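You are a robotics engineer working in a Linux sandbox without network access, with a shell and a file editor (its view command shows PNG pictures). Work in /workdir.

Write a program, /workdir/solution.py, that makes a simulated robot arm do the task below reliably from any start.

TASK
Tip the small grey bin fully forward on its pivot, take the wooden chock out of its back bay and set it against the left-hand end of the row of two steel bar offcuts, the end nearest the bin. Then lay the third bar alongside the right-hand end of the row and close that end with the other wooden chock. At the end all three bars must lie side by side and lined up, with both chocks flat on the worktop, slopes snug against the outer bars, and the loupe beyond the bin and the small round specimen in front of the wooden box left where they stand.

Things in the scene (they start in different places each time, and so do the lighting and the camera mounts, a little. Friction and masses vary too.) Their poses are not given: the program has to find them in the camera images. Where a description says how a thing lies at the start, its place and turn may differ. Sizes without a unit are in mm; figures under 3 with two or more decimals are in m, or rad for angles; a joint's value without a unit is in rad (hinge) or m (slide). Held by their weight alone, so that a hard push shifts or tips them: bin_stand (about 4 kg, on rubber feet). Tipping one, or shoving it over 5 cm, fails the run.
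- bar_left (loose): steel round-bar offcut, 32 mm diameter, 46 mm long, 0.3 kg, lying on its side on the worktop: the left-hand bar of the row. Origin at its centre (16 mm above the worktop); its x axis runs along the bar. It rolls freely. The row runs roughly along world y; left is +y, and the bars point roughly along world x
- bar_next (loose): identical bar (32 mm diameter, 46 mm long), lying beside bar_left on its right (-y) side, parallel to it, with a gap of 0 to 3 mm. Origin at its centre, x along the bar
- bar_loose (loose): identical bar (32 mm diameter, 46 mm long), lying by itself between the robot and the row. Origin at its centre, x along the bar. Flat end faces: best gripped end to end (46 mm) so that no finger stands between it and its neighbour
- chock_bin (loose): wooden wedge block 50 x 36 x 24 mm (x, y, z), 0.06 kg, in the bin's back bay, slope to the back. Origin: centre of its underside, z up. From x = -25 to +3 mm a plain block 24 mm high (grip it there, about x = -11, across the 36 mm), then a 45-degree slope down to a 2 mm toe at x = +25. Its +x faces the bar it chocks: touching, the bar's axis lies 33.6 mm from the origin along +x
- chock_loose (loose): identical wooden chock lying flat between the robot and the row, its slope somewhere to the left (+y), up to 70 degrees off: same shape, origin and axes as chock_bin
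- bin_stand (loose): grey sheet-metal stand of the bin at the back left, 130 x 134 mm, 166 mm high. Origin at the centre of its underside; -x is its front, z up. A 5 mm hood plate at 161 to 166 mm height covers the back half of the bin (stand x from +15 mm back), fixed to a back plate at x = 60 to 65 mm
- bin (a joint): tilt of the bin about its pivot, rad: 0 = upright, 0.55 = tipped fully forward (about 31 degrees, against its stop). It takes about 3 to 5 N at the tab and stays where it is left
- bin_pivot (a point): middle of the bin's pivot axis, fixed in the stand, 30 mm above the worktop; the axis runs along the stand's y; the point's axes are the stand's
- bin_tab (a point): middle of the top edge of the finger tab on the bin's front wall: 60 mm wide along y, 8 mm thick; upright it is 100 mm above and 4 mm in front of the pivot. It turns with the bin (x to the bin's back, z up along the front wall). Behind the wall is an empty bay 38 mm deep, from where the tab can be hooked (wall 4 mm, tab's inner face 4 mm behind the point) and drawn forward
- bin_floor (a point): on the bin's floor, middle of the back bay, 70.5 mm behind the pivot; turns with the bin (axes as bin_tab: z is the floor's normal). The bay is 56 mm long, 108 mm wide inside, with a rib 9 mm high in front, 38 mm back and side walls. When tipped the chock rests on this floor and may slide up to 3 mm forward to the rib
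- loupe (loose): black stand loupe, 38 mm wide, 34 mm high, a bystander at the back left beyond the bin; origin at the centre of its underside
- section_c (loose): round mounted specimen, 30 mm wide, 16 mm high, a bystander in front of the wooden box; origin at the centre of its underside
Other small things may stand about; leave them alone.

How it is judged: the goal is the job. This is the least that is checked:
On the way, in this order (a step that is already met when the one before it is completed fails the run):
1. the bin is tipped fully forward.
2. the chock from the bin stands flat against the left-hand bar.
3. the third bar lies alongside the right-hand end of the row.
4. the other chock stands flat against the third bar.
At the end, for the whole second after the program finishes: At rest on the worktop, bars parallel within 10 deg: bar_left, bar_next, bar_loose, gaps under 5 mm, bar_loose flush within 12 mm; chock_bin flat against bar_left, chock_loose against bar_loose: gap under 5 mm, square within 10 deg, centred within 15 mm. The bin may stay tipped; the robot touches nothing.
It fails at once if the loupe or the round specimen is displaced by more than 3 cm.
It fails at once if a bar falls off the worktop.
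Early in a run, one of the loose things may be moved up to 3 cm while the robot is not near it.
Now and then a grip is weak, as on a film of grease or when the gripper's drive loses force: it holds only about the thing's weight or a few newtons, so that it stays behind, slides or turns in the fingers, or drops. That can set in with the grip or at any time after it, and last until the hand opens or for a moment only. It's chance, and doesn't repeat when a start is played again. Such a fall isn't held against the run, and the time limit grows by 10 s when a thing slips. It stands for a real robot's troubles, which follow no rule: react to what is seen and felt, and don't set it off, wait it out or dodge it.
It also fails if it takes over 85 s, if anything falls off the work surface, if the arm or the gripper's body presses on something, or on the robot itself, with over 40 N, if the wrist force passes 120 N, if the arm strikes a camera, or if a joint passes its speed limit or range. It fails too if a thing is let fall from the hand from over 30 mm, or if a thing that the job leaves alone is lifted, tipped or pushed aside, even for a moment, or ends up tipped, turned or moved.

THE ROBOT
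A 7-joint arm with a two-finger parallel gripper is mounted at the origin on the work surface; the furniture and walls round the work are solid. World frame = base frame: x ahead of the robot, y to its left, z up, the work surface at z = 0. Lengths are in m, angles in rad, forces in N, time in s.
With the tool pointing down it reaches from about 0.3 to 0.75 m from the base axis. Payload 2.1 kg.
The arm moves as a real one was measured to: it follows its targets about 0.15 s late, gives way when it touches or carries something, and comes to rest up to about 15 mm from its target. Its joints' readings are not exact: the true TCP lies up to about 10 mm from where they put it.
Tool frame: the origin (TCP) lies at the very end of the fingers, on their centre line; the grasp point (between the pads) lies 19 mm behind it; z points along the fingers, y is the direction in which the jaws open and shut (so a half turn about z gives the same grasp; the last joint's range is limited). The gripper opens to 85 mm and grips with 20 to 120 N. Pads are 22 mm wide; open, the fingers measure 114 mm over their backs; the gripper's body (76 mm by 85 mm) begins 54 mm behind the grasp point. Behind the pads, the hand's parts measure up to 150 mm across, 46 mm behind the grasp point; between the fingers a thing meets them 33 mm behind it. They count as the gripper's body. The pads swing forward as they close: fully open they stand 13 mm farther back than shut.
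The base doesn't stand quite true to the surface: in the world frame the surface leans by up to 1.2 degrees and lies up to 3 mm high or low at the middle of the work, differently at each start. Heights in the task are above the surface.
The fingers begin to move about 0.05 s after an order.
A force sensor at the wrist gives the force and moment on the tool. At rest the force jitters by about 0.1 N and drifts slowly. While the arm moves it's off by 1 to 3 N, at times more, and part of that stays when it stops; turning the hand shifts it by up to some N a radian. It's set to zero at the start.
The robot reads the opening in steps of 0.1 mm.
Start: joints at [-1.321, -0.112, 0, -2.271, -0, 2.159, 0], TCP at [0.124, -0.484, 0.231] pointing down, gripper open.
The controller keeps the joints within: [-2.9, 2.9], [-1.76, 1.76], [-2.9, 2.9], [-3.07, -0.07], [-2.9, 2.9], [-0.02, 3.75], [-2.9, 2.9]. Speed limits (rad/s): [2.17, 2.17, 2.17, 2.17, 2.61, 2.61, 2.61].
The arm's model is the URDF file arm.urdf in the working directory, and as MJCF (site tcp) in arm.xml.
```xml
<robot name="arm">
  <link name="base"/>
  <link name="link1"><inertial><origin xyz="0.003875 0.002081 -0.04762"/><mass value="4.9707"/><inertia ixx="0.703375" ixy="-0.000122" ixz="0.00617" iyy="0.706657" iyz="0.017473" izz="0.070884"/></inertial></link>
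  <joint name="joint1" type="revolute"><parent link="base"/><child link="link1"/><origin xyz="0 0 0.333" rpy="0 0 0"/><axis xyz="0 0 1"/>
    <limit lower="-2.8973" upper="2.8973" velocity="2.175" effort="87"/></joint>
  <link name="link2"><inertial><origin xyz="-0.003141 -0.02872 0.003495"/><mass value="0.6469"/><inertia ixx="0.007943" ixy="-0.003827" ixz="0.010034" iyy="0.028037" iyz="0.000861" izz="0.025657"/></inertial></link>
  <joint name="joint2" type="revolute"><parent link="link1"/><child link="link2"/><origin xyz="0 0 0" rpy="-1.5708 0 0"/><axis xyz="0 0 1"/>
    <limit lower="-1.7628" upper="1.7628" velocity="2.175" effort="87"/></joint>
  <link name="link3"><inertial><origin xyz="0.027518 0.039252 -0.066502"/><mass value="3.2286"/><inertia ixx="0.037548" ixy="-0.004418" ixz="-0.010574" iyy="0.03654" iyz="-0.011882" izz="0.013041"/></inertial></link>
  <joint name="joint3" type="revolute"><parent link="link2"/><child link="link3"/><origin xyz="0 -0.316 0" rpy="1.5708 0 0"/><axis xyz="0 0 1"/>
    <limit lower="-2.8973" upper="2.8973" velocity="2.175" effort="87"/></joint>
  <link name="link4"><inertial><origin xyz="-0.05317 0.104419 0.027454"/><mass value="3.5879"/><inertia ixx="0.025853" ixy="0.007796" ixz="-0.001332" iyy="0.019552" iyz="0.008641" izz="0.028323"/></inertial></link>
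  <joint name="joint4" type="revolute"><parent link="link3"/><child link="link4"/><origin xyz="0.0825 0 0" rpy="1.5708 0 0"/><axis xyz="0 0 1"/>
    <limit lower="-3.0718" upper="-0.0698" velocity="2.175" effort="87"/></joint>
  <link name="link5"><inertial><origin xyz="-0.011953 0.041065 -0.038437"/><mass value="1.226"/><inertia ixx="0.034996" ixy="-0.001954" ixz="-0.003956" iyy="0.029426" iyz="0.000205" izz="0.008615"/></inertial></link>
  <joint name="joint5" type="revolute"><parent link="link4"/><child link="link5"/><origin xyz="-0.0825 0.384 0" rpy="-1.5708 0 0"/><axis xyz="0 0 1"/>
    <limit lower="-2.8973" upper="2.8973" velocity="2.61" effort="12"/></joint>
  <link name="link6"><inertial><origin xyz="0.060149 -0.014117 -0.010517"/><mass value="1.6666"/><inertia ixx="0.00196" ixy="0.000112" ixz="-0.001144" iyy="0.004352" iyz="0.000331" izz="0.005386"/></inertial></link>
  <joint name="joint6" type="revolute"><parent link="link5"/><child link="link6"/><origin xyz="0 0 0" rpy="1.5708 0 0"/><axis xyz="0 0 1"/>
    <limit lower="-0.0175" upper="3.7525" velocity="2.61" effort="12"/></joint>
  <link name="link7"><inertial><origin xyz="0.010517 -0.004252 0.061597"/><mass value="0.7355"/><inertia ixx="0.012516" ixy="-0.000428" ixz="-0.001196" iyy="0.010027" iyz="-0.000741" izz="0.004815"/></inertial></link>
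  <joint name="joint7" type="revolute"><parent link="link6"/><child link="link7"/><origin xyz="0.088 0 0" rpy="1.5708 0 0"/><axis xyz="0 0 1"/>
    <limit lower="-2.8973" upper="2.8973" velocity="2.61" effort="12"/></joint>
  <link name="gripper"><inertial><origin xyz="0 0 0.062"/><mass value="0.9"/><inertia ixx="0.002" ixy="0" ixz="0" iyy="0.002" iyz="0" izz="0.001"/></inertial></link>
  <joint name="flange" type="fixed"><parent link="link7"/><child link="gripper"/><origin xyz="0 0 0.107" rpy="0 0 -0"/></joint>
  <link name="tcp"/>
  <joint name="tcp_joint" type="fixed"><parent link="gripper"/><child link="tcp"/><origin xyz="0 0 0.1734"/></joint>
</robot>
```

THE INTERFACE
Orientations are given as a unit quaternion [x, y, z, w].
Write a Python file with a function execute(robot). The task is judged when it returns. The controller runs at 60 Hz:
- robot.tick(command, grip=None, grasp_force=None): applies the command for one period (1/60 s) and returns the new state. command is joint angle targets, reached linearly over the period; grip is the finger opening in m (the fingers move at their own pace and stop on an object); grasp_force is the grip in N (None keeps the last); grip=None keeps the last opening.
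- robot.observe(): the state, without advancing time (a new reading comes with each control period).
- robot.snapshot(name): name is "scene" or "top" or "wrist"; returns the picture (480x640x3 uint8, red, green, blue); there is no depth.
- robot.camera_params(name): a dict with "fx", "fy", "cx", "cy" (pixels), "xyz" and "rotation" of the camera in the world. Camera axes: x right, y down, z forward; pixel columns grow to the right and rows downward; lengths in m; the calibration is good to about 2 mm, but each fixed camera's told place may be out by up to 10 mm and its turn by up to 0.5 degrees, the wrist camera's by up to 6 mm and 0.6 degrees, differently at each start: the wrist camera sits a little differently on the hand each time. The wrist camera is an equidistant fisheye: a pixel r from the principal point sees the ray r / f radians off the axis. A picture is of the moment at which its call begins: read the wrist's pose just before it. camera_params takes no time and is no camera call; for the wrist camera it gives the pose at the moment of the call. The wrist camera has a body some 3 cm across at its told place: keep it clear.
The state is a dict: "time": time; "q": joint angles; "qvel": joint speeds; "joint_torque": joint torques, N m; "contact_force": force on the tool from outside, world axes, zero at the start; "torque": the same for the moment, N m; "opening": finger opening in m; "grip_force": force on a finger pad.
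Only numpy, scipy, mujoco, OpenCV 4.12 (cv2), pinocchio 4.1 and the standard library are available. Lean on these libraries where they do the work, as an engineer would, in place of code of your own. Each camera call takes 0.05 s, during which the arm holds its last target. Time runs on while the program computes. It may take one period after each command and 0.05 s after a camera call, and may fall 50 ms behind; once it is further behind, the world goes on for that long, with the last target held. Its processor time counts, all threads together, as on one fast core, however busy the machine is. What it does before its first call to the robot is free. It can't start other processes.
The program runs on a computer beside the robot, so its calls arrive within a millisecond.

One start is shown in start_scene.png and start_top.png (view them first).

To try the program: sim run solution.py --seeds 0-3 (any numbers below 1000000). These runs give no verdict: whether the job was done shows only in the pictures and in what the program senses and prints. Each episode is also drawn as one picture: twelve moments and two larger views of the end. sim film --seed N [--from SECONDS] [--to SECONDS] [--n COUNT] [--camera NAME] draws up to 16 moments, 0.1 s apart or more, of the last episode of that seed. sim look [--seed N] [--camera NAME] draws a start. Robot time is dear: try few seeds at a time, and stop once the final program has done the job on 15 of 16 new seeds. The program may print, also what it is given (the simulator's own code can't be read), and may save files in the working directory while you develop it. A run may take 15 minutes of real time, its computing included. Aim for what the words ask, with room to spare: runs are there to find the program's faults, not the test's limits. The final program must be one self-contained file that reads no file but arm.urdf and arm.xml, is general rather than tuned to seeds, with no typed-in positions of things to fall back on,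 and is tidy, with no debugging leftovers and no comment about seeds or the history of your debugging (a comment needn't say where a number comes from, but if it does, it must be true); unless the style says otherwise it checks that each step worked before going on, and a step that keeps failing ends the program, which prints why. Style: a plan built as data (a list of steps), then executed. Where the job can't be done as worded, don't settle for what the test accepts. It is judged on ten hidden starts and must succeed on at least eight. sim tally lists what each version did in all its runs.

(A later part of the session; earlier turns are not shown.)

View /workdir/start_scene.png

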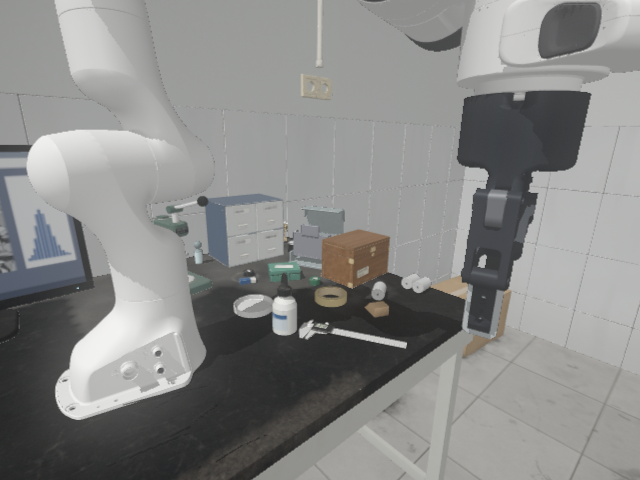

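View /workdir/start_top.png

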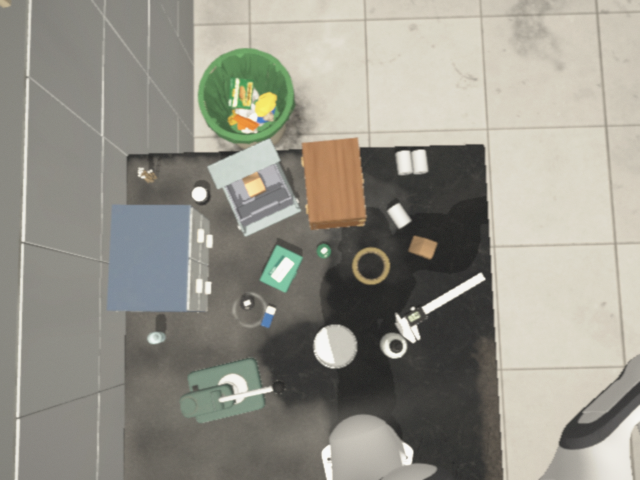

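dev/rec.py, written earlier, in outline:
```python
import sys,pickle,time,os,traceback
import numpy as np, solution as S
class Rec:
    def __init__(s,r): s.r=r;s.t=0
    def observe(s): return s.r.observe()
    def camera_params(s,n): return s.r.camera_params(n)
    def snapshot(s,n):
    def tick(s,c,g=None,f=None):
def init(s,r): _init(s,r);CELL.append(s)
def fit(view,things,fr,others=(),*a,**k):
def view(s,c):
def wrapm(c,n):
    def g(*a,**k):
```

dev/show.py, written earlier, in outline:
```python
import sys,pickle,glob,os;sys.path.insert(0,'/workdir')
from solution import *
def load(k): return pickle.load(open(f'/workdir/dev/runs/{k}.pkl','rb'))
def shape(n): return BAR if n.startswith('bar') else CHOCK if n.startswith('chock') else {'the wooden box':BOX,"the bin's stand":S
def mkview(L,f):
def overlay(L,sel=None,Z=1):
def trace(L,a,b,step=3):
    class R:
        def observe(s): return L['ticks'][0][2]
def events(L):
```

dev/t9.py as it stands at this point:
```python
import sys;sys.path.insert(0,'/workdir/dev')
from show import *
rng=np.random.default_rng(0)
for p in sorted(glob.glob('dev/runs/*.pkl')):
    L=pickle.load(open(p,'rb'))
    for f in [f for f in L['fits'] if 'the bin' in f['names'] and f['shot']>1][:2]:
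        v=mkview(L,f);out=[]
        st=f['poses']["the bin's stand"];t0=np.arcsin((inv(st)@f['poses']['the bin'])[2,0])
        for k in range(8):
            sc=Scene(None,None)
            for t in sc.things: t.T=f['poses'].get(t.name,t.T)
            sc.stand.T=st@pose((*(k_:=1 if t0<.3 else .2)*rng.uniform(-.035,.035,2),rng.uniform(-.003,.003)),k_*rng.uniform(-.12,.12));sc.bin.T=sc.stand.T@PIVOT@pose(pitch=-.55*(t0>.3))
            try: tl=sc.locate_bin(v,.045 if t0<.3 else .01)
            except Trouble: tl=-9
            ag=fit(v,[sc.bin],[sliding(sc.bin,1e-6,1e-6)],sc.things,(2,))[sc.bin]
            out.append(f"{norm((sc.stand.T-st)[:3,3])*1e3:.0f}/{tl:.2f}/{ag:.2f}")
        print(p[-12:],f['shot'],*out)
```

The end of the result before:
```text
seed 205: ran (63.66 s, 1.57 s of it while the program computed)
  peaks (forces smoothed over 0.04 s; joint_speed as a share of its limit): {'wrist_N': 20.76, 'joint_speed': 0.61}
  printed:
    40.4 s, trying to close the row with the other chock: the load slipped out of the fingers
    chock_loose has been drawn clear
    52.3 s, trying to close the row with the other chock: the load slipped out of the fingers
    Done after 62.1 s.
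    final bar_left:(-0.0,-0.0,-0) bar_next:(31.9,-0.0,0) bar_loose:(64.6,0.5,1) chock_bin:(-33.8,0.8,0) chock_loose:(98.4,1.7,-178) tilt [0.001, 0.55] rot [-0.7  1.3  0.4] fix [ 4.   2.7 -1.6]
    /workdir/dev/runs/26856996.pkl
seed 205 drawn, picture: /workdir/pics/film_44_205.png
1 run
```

```bash
cd /workdir && awk 'length>120{print FNR": "length}' solution.py; grep -n -i "seed\b\|debug\|todo\|open(" solution.py | head; wc -l solution.py; md5sum solution.py; sim run solution.py --seeds 300-303 | grep -v drawn
```

```text
566:    def inverse(self, T, seed, pull, rounds=3):
567:        """Joint angles for hand pose T, pulled towards `seed`.
572:        q, stay = seed, np.diag(pull * self.RELUCTANCE) ** 2
577:            step = np.linalg.solve(J.T @ J + stay, J.T @ (self.WEIGHTS * error) + stay @ (seed - q))
1574 solution.py
79e413cc031994e2bd5c508c5cf05db2  solution.py
seed 300: ran (53.65 s, 1.45 s of it while the program computed)
  peaks (forces smoothed over 0.04 s; joint_speed as a share of its limit): {'wrist_N': 15.25, 'joint_speed': 0.6}
  printed:
    the row is slid 15 mm to the right
    Done after 52.3 s.
seed 301: ran (61.39 s, 2.11 s of it while the program computed)
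  peaks (forces smoothed over 0.04 s; joint_speed as a share of its limit): {'wrist_N': 12.42, 'joint_speed': 0.6}
  printed:
    19.1 s, trying to set the bin's chock against the left-hand bar: the load slipped out of the fingers
    39.8 s, trying to lay the third bar alongside: the load slipped out of the fingers
    Done after 60.0 s.
seed 302: ran (49.54 s, 1.43 s of it while the program computed)
  peaks (forces smoothed over 0.04 s; joint_speed as a share of its limit): {'wrist_N': 11.62, 'joint_speed': 0.61}
  printed:
    Done after 48.2 s.
seed 303: ran (54.54 s, 1.46 s of it while the program computed)
  peaks (forces smoothed over 0.04 s; joint_speed as a share of its limit): {'wrist_N': 12.06, 'joint_speed': 0.62}
  printed:
    the row is slid 15 mm to the left
    Done after 52.9 s.
4 run
```

```bash
cd /workdir && sim run solution.py --seeds 304-307 | grep -v drawn
```

```text
seed 304: ran (53.37 s, 1.17 s of it while the program computed)
  peaks (forces smoothed over 0.04 s; joint_speed as a share of its limit): {'wrist_N': 12.16, 'joint_speed': 0.61}
  printed:
    the row is slid 25 mm to the right
    Done after 52.0 s.
seed 305: ran (70.92 s, 1.5 s of it while the program computed)
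  peaks (forces smoothed over 0.04 s; joint_speed as a share of its limit): {'wrist_N': 31.4, 'joint_speed': 0.62}
  printed:
    the row is slid 15 mm to the left
    14.0 s, trying to tip the bin: the hand met an obstacle
    16.9 s, trying to tip the bin: the hand met an obstacle
    19.8 s, trying to tip the bin: the hand met an obstacle
    41.7 s, trying to set the bin's chock against the left-hand bar: chock_bin is 3.5 mm from bar_left, 0.5 mm out of line and 1 degrees askew
    Done after 69.6 s.
seed 306: ran (54.14 s, 1.09 s of it while the program computed)
  peaks (forces smoothed over 0.04 s; joint_speed as a share of its limit): {'wrist_N': 13.33, 'joint_speed': 0.6}
  printed:
    the row is slid 10 mm to the left
    Done after 52.8 s.
seed 307: ran (52.9 s, 1.58 s of it while the program computed)
  peaks (forces smoothed over 0.04 s; joint_speed as a share of its limit): {'wrist_N': 12.71, 'joint_speed': 0.6}
  printed:
    40.8 s, trying to close the row with the other chock: the load slipped out of the fingers
    Done after 51.3 s.
4 run
```

```bash
cd /workdir && sim film --seed 305 --from 11.5 --to 26 --n 16 --camera wrist; cat > dev/short.py <<'E'
import sys;sys.path.insert(0,'/workdir/dev')
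import rec
_p=rec.S.make_plan
rec.S.make_plan=lambda:_p()[:4]
execute=rec.execute
E
sim run dev/short.py --seeds 305
```

```text
picture: /workdir/pics/part_2_305.png
seed 305: ran (18.83 s, 0.82 s of it while the program computed)
  peaks (forces smoothed over 0.04 s; joint_speed as a share of its limit): {'wrist_N': 11.74, 'joint_speed': 0.48}
  printed:
    the row is slid 15 mm to the left
    Done after 17.4 s.
    final bar_left:(0.0,0.0,-0) bar_next:(36.6,0.7,1) bar_loose:(-62.9,-136.0,13) chock_bin:(-372.2,-2.8,105) chock_loose:(92.0,-76.1,-147) tilt [-0.004, 0.556] rot [-0.2  1.4  0.1] fix [ 0.7 -1.7  3.2]
    /workdir/dev/runs/27813790.pkl
seed 305 drawn, picture: /workdir/pics/film_53_305.png
1 run
```

View /workdir/pics/part_2_305.png

```bash
cd /workdir && python3 dev/show.py 27813790 e | tail -14; python3 dev/show.py 27813790 f | tail -5 | cut -c1-200; python3 dev/show.py 27813790 t 12 15 6; python3 dev/show.py 27813790 o 2 8
```

View /workdir/dev/a.png

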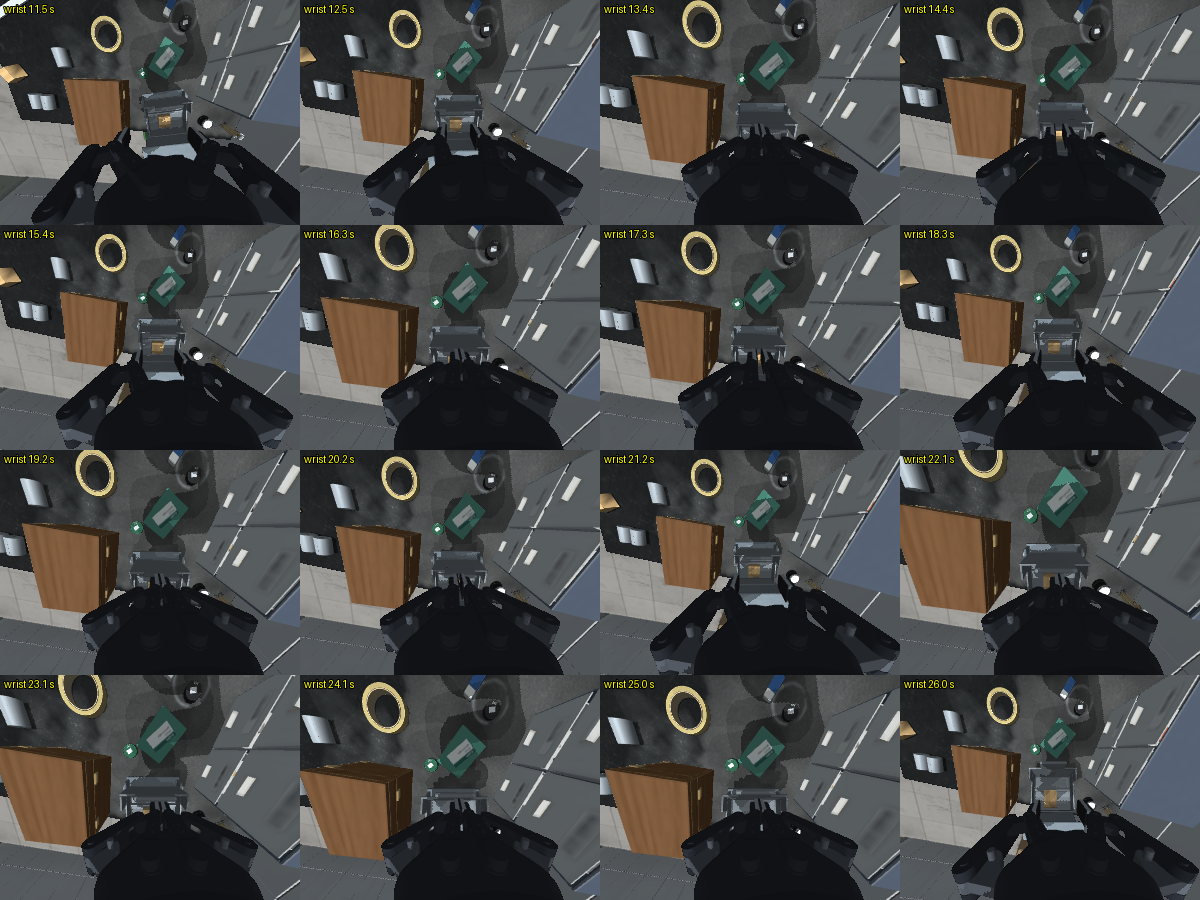

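```text
8.79-9.38 follow  F [-0.   0.5  0.5] max dF 2.1 gf 0
9.38-9.82 follow  F [ 0.  -2.6  2. ] max dF 3.4 gf 0
9.82-10.01 settle  F [-0.3  0.3  0.1] max dF 4.5 gf 0
10.01-11.74 follow  F [-0.   1.1  0.4] max dF 4.8 gf 0
11.74-11.89 settle  F [-0.1  0.1  0.3] max dF 1.0 gf 0
11.89-11.89 locate_bin -0.00385365203819532 F [-0.1  0.1  0.3] max dF 0.0 gf 0
11.89-13.23 follow  F [ 0.   1.  -0.5] max dF 2.6 gf 0
13.23-13.38 settle  F [-0.1  0.5  0.2] max dF 1.0 gf 0
13.38-14.73 follow  F [ 5.6  2.3 -2.5] max dF 8.6 gf 2
14.73-15.83 touch True F [5.2 2.6 0.3] max dF 9.6 gf 2
15.83-16.70 follow  F [0.1 0.7 1.4] max dF 6.9 gf 0
16.70-17.23 follow  F [1.5 1.6 1.8] max dF 4.7 gf 0
17.23-17.38 settle  F [ 0.1  0.9 -0.2] max dF 2.7 gf 0
17.38-17.38 locate_bin 0.5564384461008182 F [ 0.1  0.9 -0.2] max dF 0.0 gf 0
7 ck_loose [ 489.2 -240.9   -7.8] [121.5  -0.9  -0. ] 0.94|
8 's stand [563.3 222.    3.3] [12.9 -0.2  0.8] 0.84| the bin [518.9 211.4  33.1] [12.9 -0.   0.8] 0.73|
9 's stand [565.3 222.5   3.6] [12.9 -0.2  0.7] 0.12| the bin [520.9 212.   33.4] [ 12.4 -32.1   0.9] 0.61|
9 hock_bin [577.  225.1  67.7] [ 12.6 -31.8   0.8] 0.33|
9 hock_bin [578.9 219.2  66.6] [ 12.5 -31.7   0.9] 0.99|
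12.12 [531.1 210.4 199.1] err [ 0.4  1.3 -0.1] F [0.3 0.6 0.2] op 85.1 gf 0.0
12.22 [531.2 210.3 199.1] err [ 0.8  1.4 -1.6] F [0.2 0.4 0.6] op 77.2 gf 0.0
12.32 [530.7 210.2 196.8] err [ 2.8  2.1 -5. ] F [ 0.  -1.   0.4] op 63.5 gf 0.0
12.42 [532.1 210.8 189.9] err [ 4.   2.3 -7.8] F [0.5 0.6 1.1] op 48.6 gf 0.0
12.52 [535.8 212.2 179.5] err [ 3.3  1.7 -8.3] F [0.6 1.4 0.9] op 32.9 gf 0.0
12.62 [539.1 213.5 168.5] err [ 2.2  1.1 -6.7] F [-0.4  1.2 -0.8] op 17.0 gf 0.0
12.72 [541.3 214.3 159.5] err [ 0.9  0.7 -6.9] F [ 0.5  0.4 -0.1] op 1.7 gf 0.0
12.82 [542.2 214.6 151.2] err [-0.3  0.5 -8.6] F [1.4 1.  1. ] op 0.0 gf 0.0
12.92 [541.8 214.4 141. ] err [-0.4  0.7 -9.8] F [0.1 1.1 2.4] op 0.0 gf 0.0
13.02 [541.  214.3 129. ] err [-0.1  0.9 -7.5] F [-0.1  1.2  1.3] op 0.0 gf 0.0
13.12 [540.8 214.2 119.7] err [-0.1  1.  -3.5] F [ 0.2  0.6 -0.8] op 0.0 gf 0.0
13.22 [541.  214.2 115.9] err [-0.4  0.9 -0.8] F [-0.4  0.9 -0.6] op 0.0 gf 0.0
13.32 [541.1 214.4 115.8] err [-0.5  0.8 -0.8] F [-0.1  0.8 -0.1] op 0.0 gf 0.0
13.42 [541.  214.5 115.8] err [-0.4  0.6 -0.7] F [0.  0.7 0. ] op 0.0 gf 0.0
13.52 [540.7 214.7 115.6] err [-1.   0.3 -0.5] F [0.1 0.7 0.6] op 0.0 gf 0.0
13.62 [539.7 214.5 114.8] err [-2.5 -0.1  0.3] F [0.9 0.9 0.3] op 0.0 gf 0.0
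13.72 [537.3 214.  114. ] err [-3.2 -0.3  1.1] F [ 0.3  0.6 -0.2] op 0.0 gf 0.0
13.82 [534.2 213.5 114. ] err [-3.  -0.6  1.1] F [ 0.4  0.4 -0.7] op 0.0 gf 0.0
13.92 [532.8 213.3 114.7] err [-5.4 -1.2  0.4] F [ 4.6  1.8 -3.8] op 0.0 gf 2.0
14.02 [531.6 213.2 114.7] err [-9.3 -2.2  0.5] F [ 5.6  1.8 -1.7] op -0.0 gf 2.1
14.12 [526.4 211.9 114.5] err [-9.6 -2.3  0.8] F [ 5.7  2.5 -3.2] op -0.0 gf 2.2
14.22 [519.7 210.4 113.8] err [-7.7 -1.8  1.4] F [ 5.7  1.8 -4.1] op -0.0 gf 2.5
14.32 [514.9 209.3 113.3] err [-7.4 -1.8  1.3] F [ 6.2  2.4 -4.8] op -0.0 gf 2.5
14.42 [510.4 208.3 113.1] err [-8.  -1.9  0.3] F [ 6.7  1.8 -3.9] op -0.0 gf 2.5
14.52 [504.9 207.2 113.1] err [-7.7 -1.9 -0.9] F [ 6.7  1.9 -3.2] op -0.0 gf 2.4
14.62 [499.3 205.9 113. ] err [-5.4 -1.4 -1.5] F [ 6.   2.5 -2.7] op -0.0 gf 2.3
14.72 [495.6 205.  112.8] err [-2.6 -0.8 -1.5] F [ 5.5  1.8 -2.4] op -0.0 gf 2.2
14.82 [494.7 204.7 112.7] err [-2.5 -0.6 -1.8] F [ 5.9  2.8 -1.7] op -0.0 gf 2.2
14.92 [493.6 204.6 112. ] err [-2.9 -0.8 -2.2] F [ 5.1  2.3 -0.1] op -0.0 gf 2.2
```

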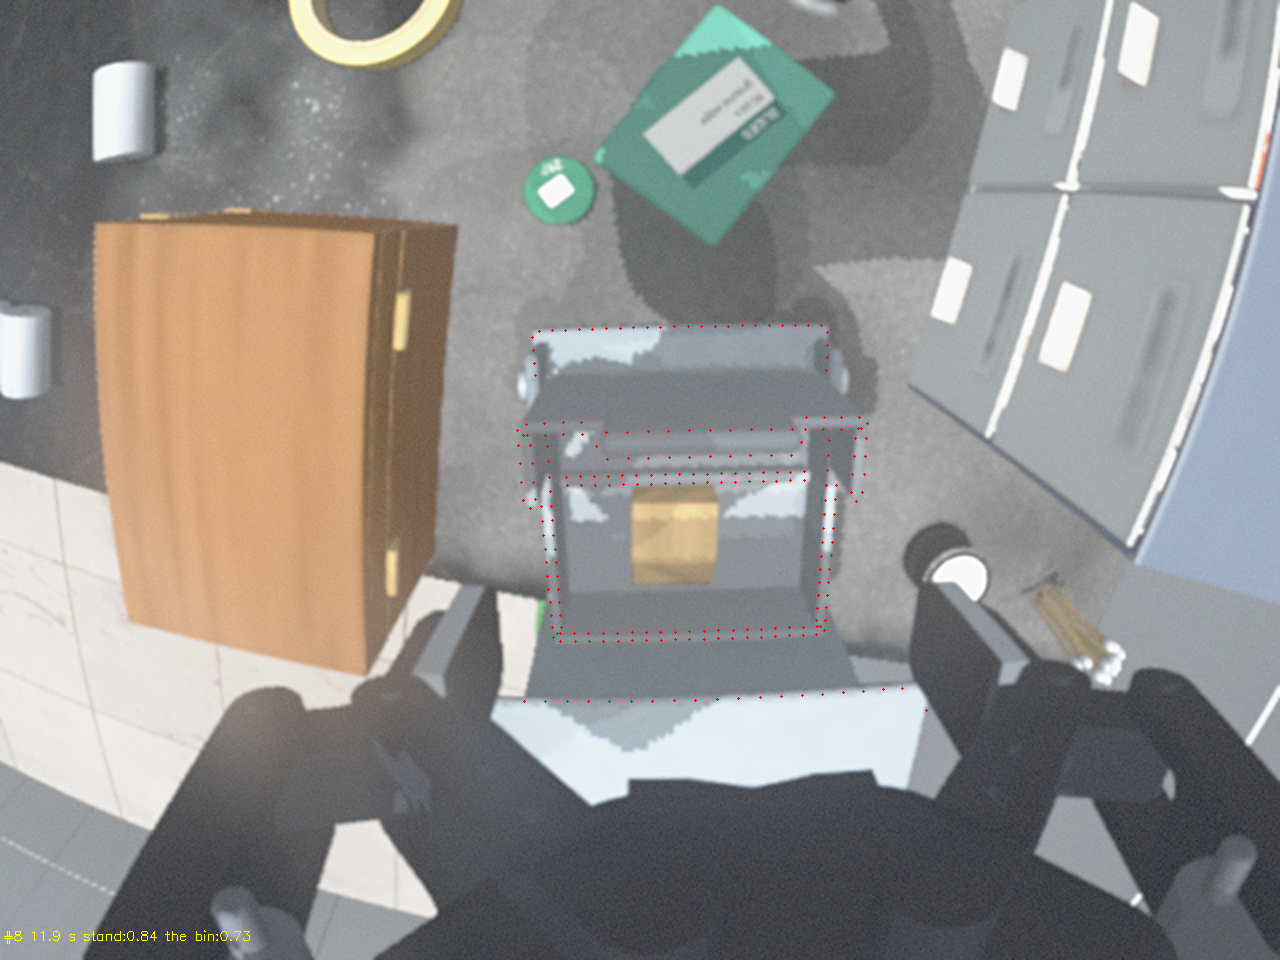

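```bash
cd /workdir && grep -n "def locate_bin" -A17 solution.py; cat > dev/t17.py <<'E'
import sys;sys.path.insert(0,'/workdir/dev')
from show import *
rng=np.random.default_rng(0)
L=load('27813790');f=[f for f in L['fits'] if f['shot']==8][0];st=f['poses']["the bin's stand"]
prior=[g for g in L['fits'] if g['shot']==7][-1]['poses']["the bin's stand"];print((inv(st)@prior)[:3,3]*1e3,np.degrees(yaw_of(inv(st)@prior)))
v=mkview(L,f)
for k in range(40):
    sc=Scene(None,None)
    for t in sc.things: t.T=f['poses'].get(t.name,t.T)
    sc.stand.T=prior@pose(rng.uniform(-.003,.003,3),rng.uniform(-.03,.03));sc.bin.T=sc.stand.T@PIVOT
    try: tl=sc.locate_bin(v,.045)
    except Trouble: tl=-9
    ag=fit(v,[sc.bin,sc.stand],[sliding(sc.bin,1e-6,1e-6)],sc.things,(2,))
    e=(inv(st)@sc.stand.T)[:3,3]*1e3
    if norm(e)>2.5 or abs(tl)>.04: print(k,e,f"{tl:.2f}",[round(float(a),2) for a in ag.values()])
E
python3 dev/t17.py
```

```text
904:    def locate_bin(self, view, size):
905-        """Measures the stand, which is within `size` of where it is thought to be, and returns the bin's tilt."""
906-        group = [self.stand, self.bin]
907-        before = self.stand.T, self.bin.T
908-        search(view, group, [], turns(self.stand.T, 4 * size, 0.03), square(size, 2.5 * MM), 2.5)
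909-        search(view, group, [], turns(self.stand.T, 0.02, 0.01), block(*[span(4 * MM, MM)] * 3), 1.2)
910-        tilted = [self.stand.T @ PIVOT @ pose(pitch=-tilt) for tilt in np.linspace(0, FULL_TILT, 28)]
911-        search(view, [self.bin], [], tilted, np.zeros((1, 3)), 1.5)
912-        whole = group, self.stand.T, (3 * MM, 3 * MM, 3 * MM, 0.006, 0.006, 0.03)
913-        hinge = [self.bin], self.bin.T, (0, 0, 0, 0, 0.03, 0)
914-        if fit(view, group, [hinge, whole], self.things, (4, 3, 2))[self.bin] < 0.33:
915-            self.stand.T, self.bin.T = before
916-            raise Trouble("the bin was not found in the wrist picture")
917-        return np.arcsin((inv(self.stand.T) @ self.bin.T)[2, 0])
918-
919-    def locate_held(self, view, thing):
920-        """Measures a thing between the pads, where it can only slide, or turn about the jaws' axis."""
921-        hand, before = view.mask.T, thing.T
[ 1.3 -0.8 -4.4] -0.9540058055603515
0 [ 0.1 10.7 -0.5] -0.00 [0.44, 0.82]
15 [-0.   8.9 -0.3] 0.02 [0.51, 0.86]
36 [ 0.3 10.3 -0.3] -0.00 [0.46, 0.53]
```

```bash
cd /workdir && cp solution.py dev/v5.py && python3 - <<'E'
s=open('solution.py').read()
a=s.index('    def locate_bin');b=s.index('    def locate_held')
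s=s[:a]+'''    def locate_bin(self, view, size):
        """Measures the stand, which is within `size` of where it is thought to be, and returns the bin's tilt.

        Grey on grey, with many parallel edges, it can be matched one edge out; so several starts compete.
        """
        def refine(handicap=0.0):
            whole = group, self.stand.T, (3 * MM, 3 * MM, 3 * MM, 0.006, 0.006, 0.03)
            hinge = [self.bin], self.bin.T, (0, 0, 0, 0, 0.03, 0)
            return fit(view, group, [hinge, whole], self.things, (4, 3, 2))[self.bin] - handicap, self.stand.T, self.bin.T

        group = [self.stand, self.bin]
        before = self.stand.T, self.bin.T
        results = []
        for start in (shift(), shift(MM, MM, 4 * MM), shift(-MM, -MM, -4 * MM)):
            self.stand.T, self.bin.T = (start @ T for T in before)
            search(view, group, [], turns(self.stand.T, 4 * size, 0.03), square(size, 2.5 * MM), 2.5)
            search(view, group, [], turns(self.stand.T, 0.02, 0.01), block(*[span(4 * MM, MM)] * 3), 1.2)
            results.append(refine())
        _, self.stand.T, self.bin.T = max(results, key=lambda result: result[0])
        tilted = [self.stand.T @ PIVOT @ pose(pitch=-tilt) for tilt in np.linspace(0, FULL_TILT, 28)]
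        search(view, [self.bin], [], tilted, np.zeros((1, 3)), 1.5)
        results.append(refine(handicap=0.05))   # an unexpected tilt has to fit clearly better
        agree, self.stand.T, self.bin.T = max(results, key=lambda result: result[0])
        if agree < 0.33:
            self.stand.T, self.bin.T = before
            raise Trouble("the bin was not found in the wrist picture")
        return np.arcsin((inv(self.stand.T) @ self.bin.T)[2, 0])

'''+s[b:]
s=s.replace('''            return fit(view, group, [hinge, whole], self.things, (4, 3, 2))[self.bin] - handicap, self.stand.T, self.bin.T
''','''            agree = fit(view, group, [hinge, whole], self.things, (4, 3, 2))[self.bin]
            return agree - handicap, self.stand.T, self.bin.T
''')
s=s.replace("T, seed, pull","T, guess, pull").replace("towards `seed`","towards `guess`").replace("q, stay = seed,","q, stay = guess,").replace("(seed - q)","(guess - q)")
open('solution.py','w').write(s)
E
cat > dev/t18.py <<'E'
import sys,time;sys.path.insert(0,'/workdir/dev')
from show import *
import v5
from multiprocessing import Pool
def job(p):
    L=pickle.load(open(p,'rb'));rng=np.random.default_rng(1)
    fs=[f for f in L['fits'] if 'the bin' in f['names'] and f['shot']>1]
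    if not fs: return ''
    f=[g for g in fs if g['shot']==fs[0]['shot']][-1];st=f['poses']["the bin's stand"];n,s0,c,im=L['shots'][f['shot']]
    out={'old':[],'new':[]};tt=0
    for k in range(30 if '27813790' in p else 6):
        L['shots'][f['shot']]=(n,s0,c,np.clip(im+rng.normal(0,2,im.shape),0,255).astype(np.uint8));v=mkview(L,f)
        P=st@pose((*rng.uniform(-.02,.02,2),rng.uniform(-.007,.007)),rng.uniform(-.1,.1))
        for nm,fn in (('old',v5.Scene.locate_bin),('new',Scene.locate_bin)):
            sc=Scene(None,None)
            for t in sc.things: t.T=f['poses'].get(t.name,t.T)
            sc.stand.T=P;sc.bin.T=P@PIVOT;t0=time.process_time()
            try: tl=fn(sc,v,.045)
            except Exception: tl=-9
            tt=time.process_time()-t0
            e=(inv(st@PIVOT)@sc.bin.T@np.r_[0,0,.1,1])[:3]*1e3-(0,0,100)
            if norm(e)>5: out[nm].append(f"{e.round()} {tl:.2f}")
    return f"{p[-12:]} {tt:.2f} {out}"
ps=sorted(glob.glob('dev/runs/*.pkl'))
with Pool(4) as P:
    for r in P.map(job,ps): print(r)
E
python3 dev/t18.py | cut -c1-330
```

```text
18114539.pkl 1.68 {'old': ['[ 3. 14. -7.] 0.03'], 'new': []}
19094670.pkl 2.10 {'old': [], 'new': []}
19161031.pkl 1.89 {'old': [], 'new': []}
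19940911.pkl 1.88 {'old': [], 'new': []}
19942978.pkl 1.77 {'old': [], 'new': []}
20046176.pkl 1.70 {'old': [], 'new': []}
20353598.pkl 1.71 {'old': [], 'new': []}
20766344.pkl 1.83 {'old': [], 'new': []}
21009086.pkl 2.52 {'old': [], 'new': []}
21033563.pkl 1.38 {'old': [], 'new': []}
21058061.pkl 1.94 {'old': [], 'new': []}
21446033.pkl 1.89 {'old': [], 'new': []}
21880249.pkl 1.86 {'old': [], 'new': []}
22084420.pkl 1.86 {'old': ['[ 1. 10.  2.] -0.02', '[0. 9. 4.] -0.02'], 'new': []}
22315421.pkl 1.79 {'old': [], 'new': []}
22714452.pkl 1.90 {'old': [], 'new': []}
22857026.pkl 1.81 {'old': [], 'new': []}
22928003.pkl 1.84 {'old': [], 'new': []}
23145814.pkl 1.84 {'old': [], 'new': []}
23394937.pkl 1.39 {'old': [], 'new': []}


24102787.pkl 1.81 {'old': [], 'new': []}
24107476.pkl 1.73 {'old': [], 'new': []}
24117335.pkl 1.71 {'old': [], 'new': []}
24118345.pkl 1.83 {'old': [], 'new': []}
24966216.pkl 1.36 {'old': [], 'new': []}
25332331.pkl 1.56 {'old': [], 'new': []}
25578786.pkl 1.56 {'old': [], 'new': []}
25710050.pkl 1.37 {'old': [], 'new': []}
26496748.pkl 2.03 {'old': [], 'new': []}
26856996.pkl 1.43 {'old': [], 'new': []}
27813790.pkl 1.45 {'old': ['[-3.  9.  0.] 0.02', '[0. 8. 0.] -0.01', '[-0.  9.  1.] -0.01', '[-3.  9.  1.] 0.02', '[-3.  9.  1.] 0.02'], 'new': []}
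```

```bash
cd /workdir && cat > dev/t19.py <<'E'
import sys,time;sys.path.insert(0,'/workdir/dev')
from show import *
for p in sorted(glob.glob('dev/runs/*.pkl')):
    L=pickle.load(open(p,'rb'));fs=[f for f in L['fits'] if 'the bin' in f['names'] and f['shot']>1]
    if not fs: continue
    f=[g for g in fs if g['shot']==fs[0]['shot']][-1];v=mkview(L,f);sc=Scene(None,None)
    for t in sc.things: t.T=f['poses'].get(t.name,t.T)
    pr=[g for g in L['fits'] if g['shot']<f['shot'] and "the bin's stand" in g['poses']][-1]['poses']["the bin's stand"];e0=inv(sc.stand.T)@pr
    c=sc['chock_bin'];c.T=pr@PIVOT@BAY;B=sc.bin.T;sc.stand.T=pr;sc.bin.T=pr@PIVOT;m=sc.locate(v,[c]);e=inv(B@BAY)@c.T
    print(p[-12:],len(m),e[:3,3]*1e3,f"{np.degrees(yaw_of(e)):.1f}",'prior',e0[:3,3]*1e3,f"{np.degrees(yaw_of(e0)):.1f}")
E
python3 dev/t19.py
```

```text
18114539.pkl 0 [ 4.3  3.6 -5.1] -1.5 prior [-4.2 -4.7 -5.2] 0.9
19094670.pkl 0 [ 0.2  1.6 -0.2] 0.3 prior [1.  0.4 0.8] 1.2
19161031.pkl 0 [ 1.9  3.3 -3.7] -0.8 prior [ 2.2  0.7 -4.4] -1.0
19940911.pkl 0 [ 3.6  0.3 -5.1] -0.4 prior [-0.4  3.9 -4.8] 0.5
19942978.pkl 0 [ 0.5  0.9 -0.4] 1.4 prior [2.2 2.8 1.4] 2.0
20046176.pkl 0 [ 0.8  3.  -2.8] 0.8 prior [ 3.1  0.1 -0.9] -0.5
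20353598.pkl 0 [-1.2  5.4 -0.8] 1.3 prior [ 1.8 -0.1  2.3] 0.9
20766344.pkl 0 [-0.9  5.4  0.3] 0.9 prior [ 1.6 -0.5  1.9] 1.0
21009086.pkl 0 [ 0.9 -5.6 -2.1] -0.8 prior [2.6 2.4 0.2] 0.8
21033563.pkl 0 [ 0.5  3.3 -2.4] 0.0 prior [ 0.7  1.2 -1.7] 2.6
21058061.pkl 0 [ 3.  -3.4 -3.6] -0.6 prior [-1.5  4.6 -3.3] 0.2
21446033.pkl 0 [-1.2  5.4  0.9] 1.1 prior [ 1.5 -0.5  2.1] 1.1
21880249.pkl 0 [-0.5 -3.1 -2.4] -1.6 prior [2.9 3.6 0.7] 2.6
22084420.pkl 0 [ 2.1 -0.8 -0.3] -0.5 prior [-3.1  4.7 -1.1] 2.0
22315421.pkl 0 [ 0.9 -3.7 -3.1] -0.1 prior [ 5.4  1.7 -1.4] 1.9
22714452.pkl 0 [ 0.5 -3.7 -2.7] 0.1 prior [ 5.   1.7 -0.5] 1.9
22857026.pkl 0 [ 1.4  1.1 -3.6] 1.5 prior [ 2.7  3.1 -1.7] 1.9
22928003.pkl 0 [-0.7 -3.1 -0.2] -1.7 prior [3.8 3.5 0.4] 2.5
23145814.pkl 0 [-0.7 -3.1 -0.2] -1.8 prior [3.8 3.6 0.5] 2.5
23394937.pkl 0 [-1.2 -3.1 -1.1] -1.6 prior [3.5 3.6 1.7] 2.5
24102787.pkl 0 [ 2.8  0.3 -2. ] 1.1 prior [-2.9  2.9 -2.3] 0.7
24107476.pkl 0 [ 0.3  5.2 -2.1] -1.6 prior [ 0.   1.  -0.4] 0.9
24117335.pkl 0 [ 0.7 -5.9 -3.4] -0.2 prior [ 2.1  0.6 -0.7] -0.2
24118345.pkl 0 [ 0.3  0.5 -1.6] -0.5 prior [ 0.6 -1.8 -0.1] -0.8
24966216.pkl 0 [-0.2 -3.6 -0.9] -1.4 prior [-0.1  2.1  0.4] 0.8
25332331.pkl 0 [-0.3 -3.6 -1.1] -1.3 prior [-0.2  1.2 -0.1] 0.9
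25578786.pkl 0 [ 2.7  4.1 -1.8] 0.9 prior [-2.6  2.4 -2.2] 2.2
25710050.pkl 0 [ 0.8 -5.5  1.4] -0.0 prior [-5.6 -1.1  2.1] 1.0
26496748.pkl 0 [ 2.3  4.1 -1.2] 0.9 prior [-2.4  2.2 -1.5] 2.2
26856996.pkl 0 [ 2.5  4.1 -1.6] 0.9 prior [-2.2  2.4 -1.9] 2.2
27813790.pkl 0 [ 1.6 -5.9 -4.3] -1.5 prior [ 1.3 -0.8 -4.4] -1.0
```

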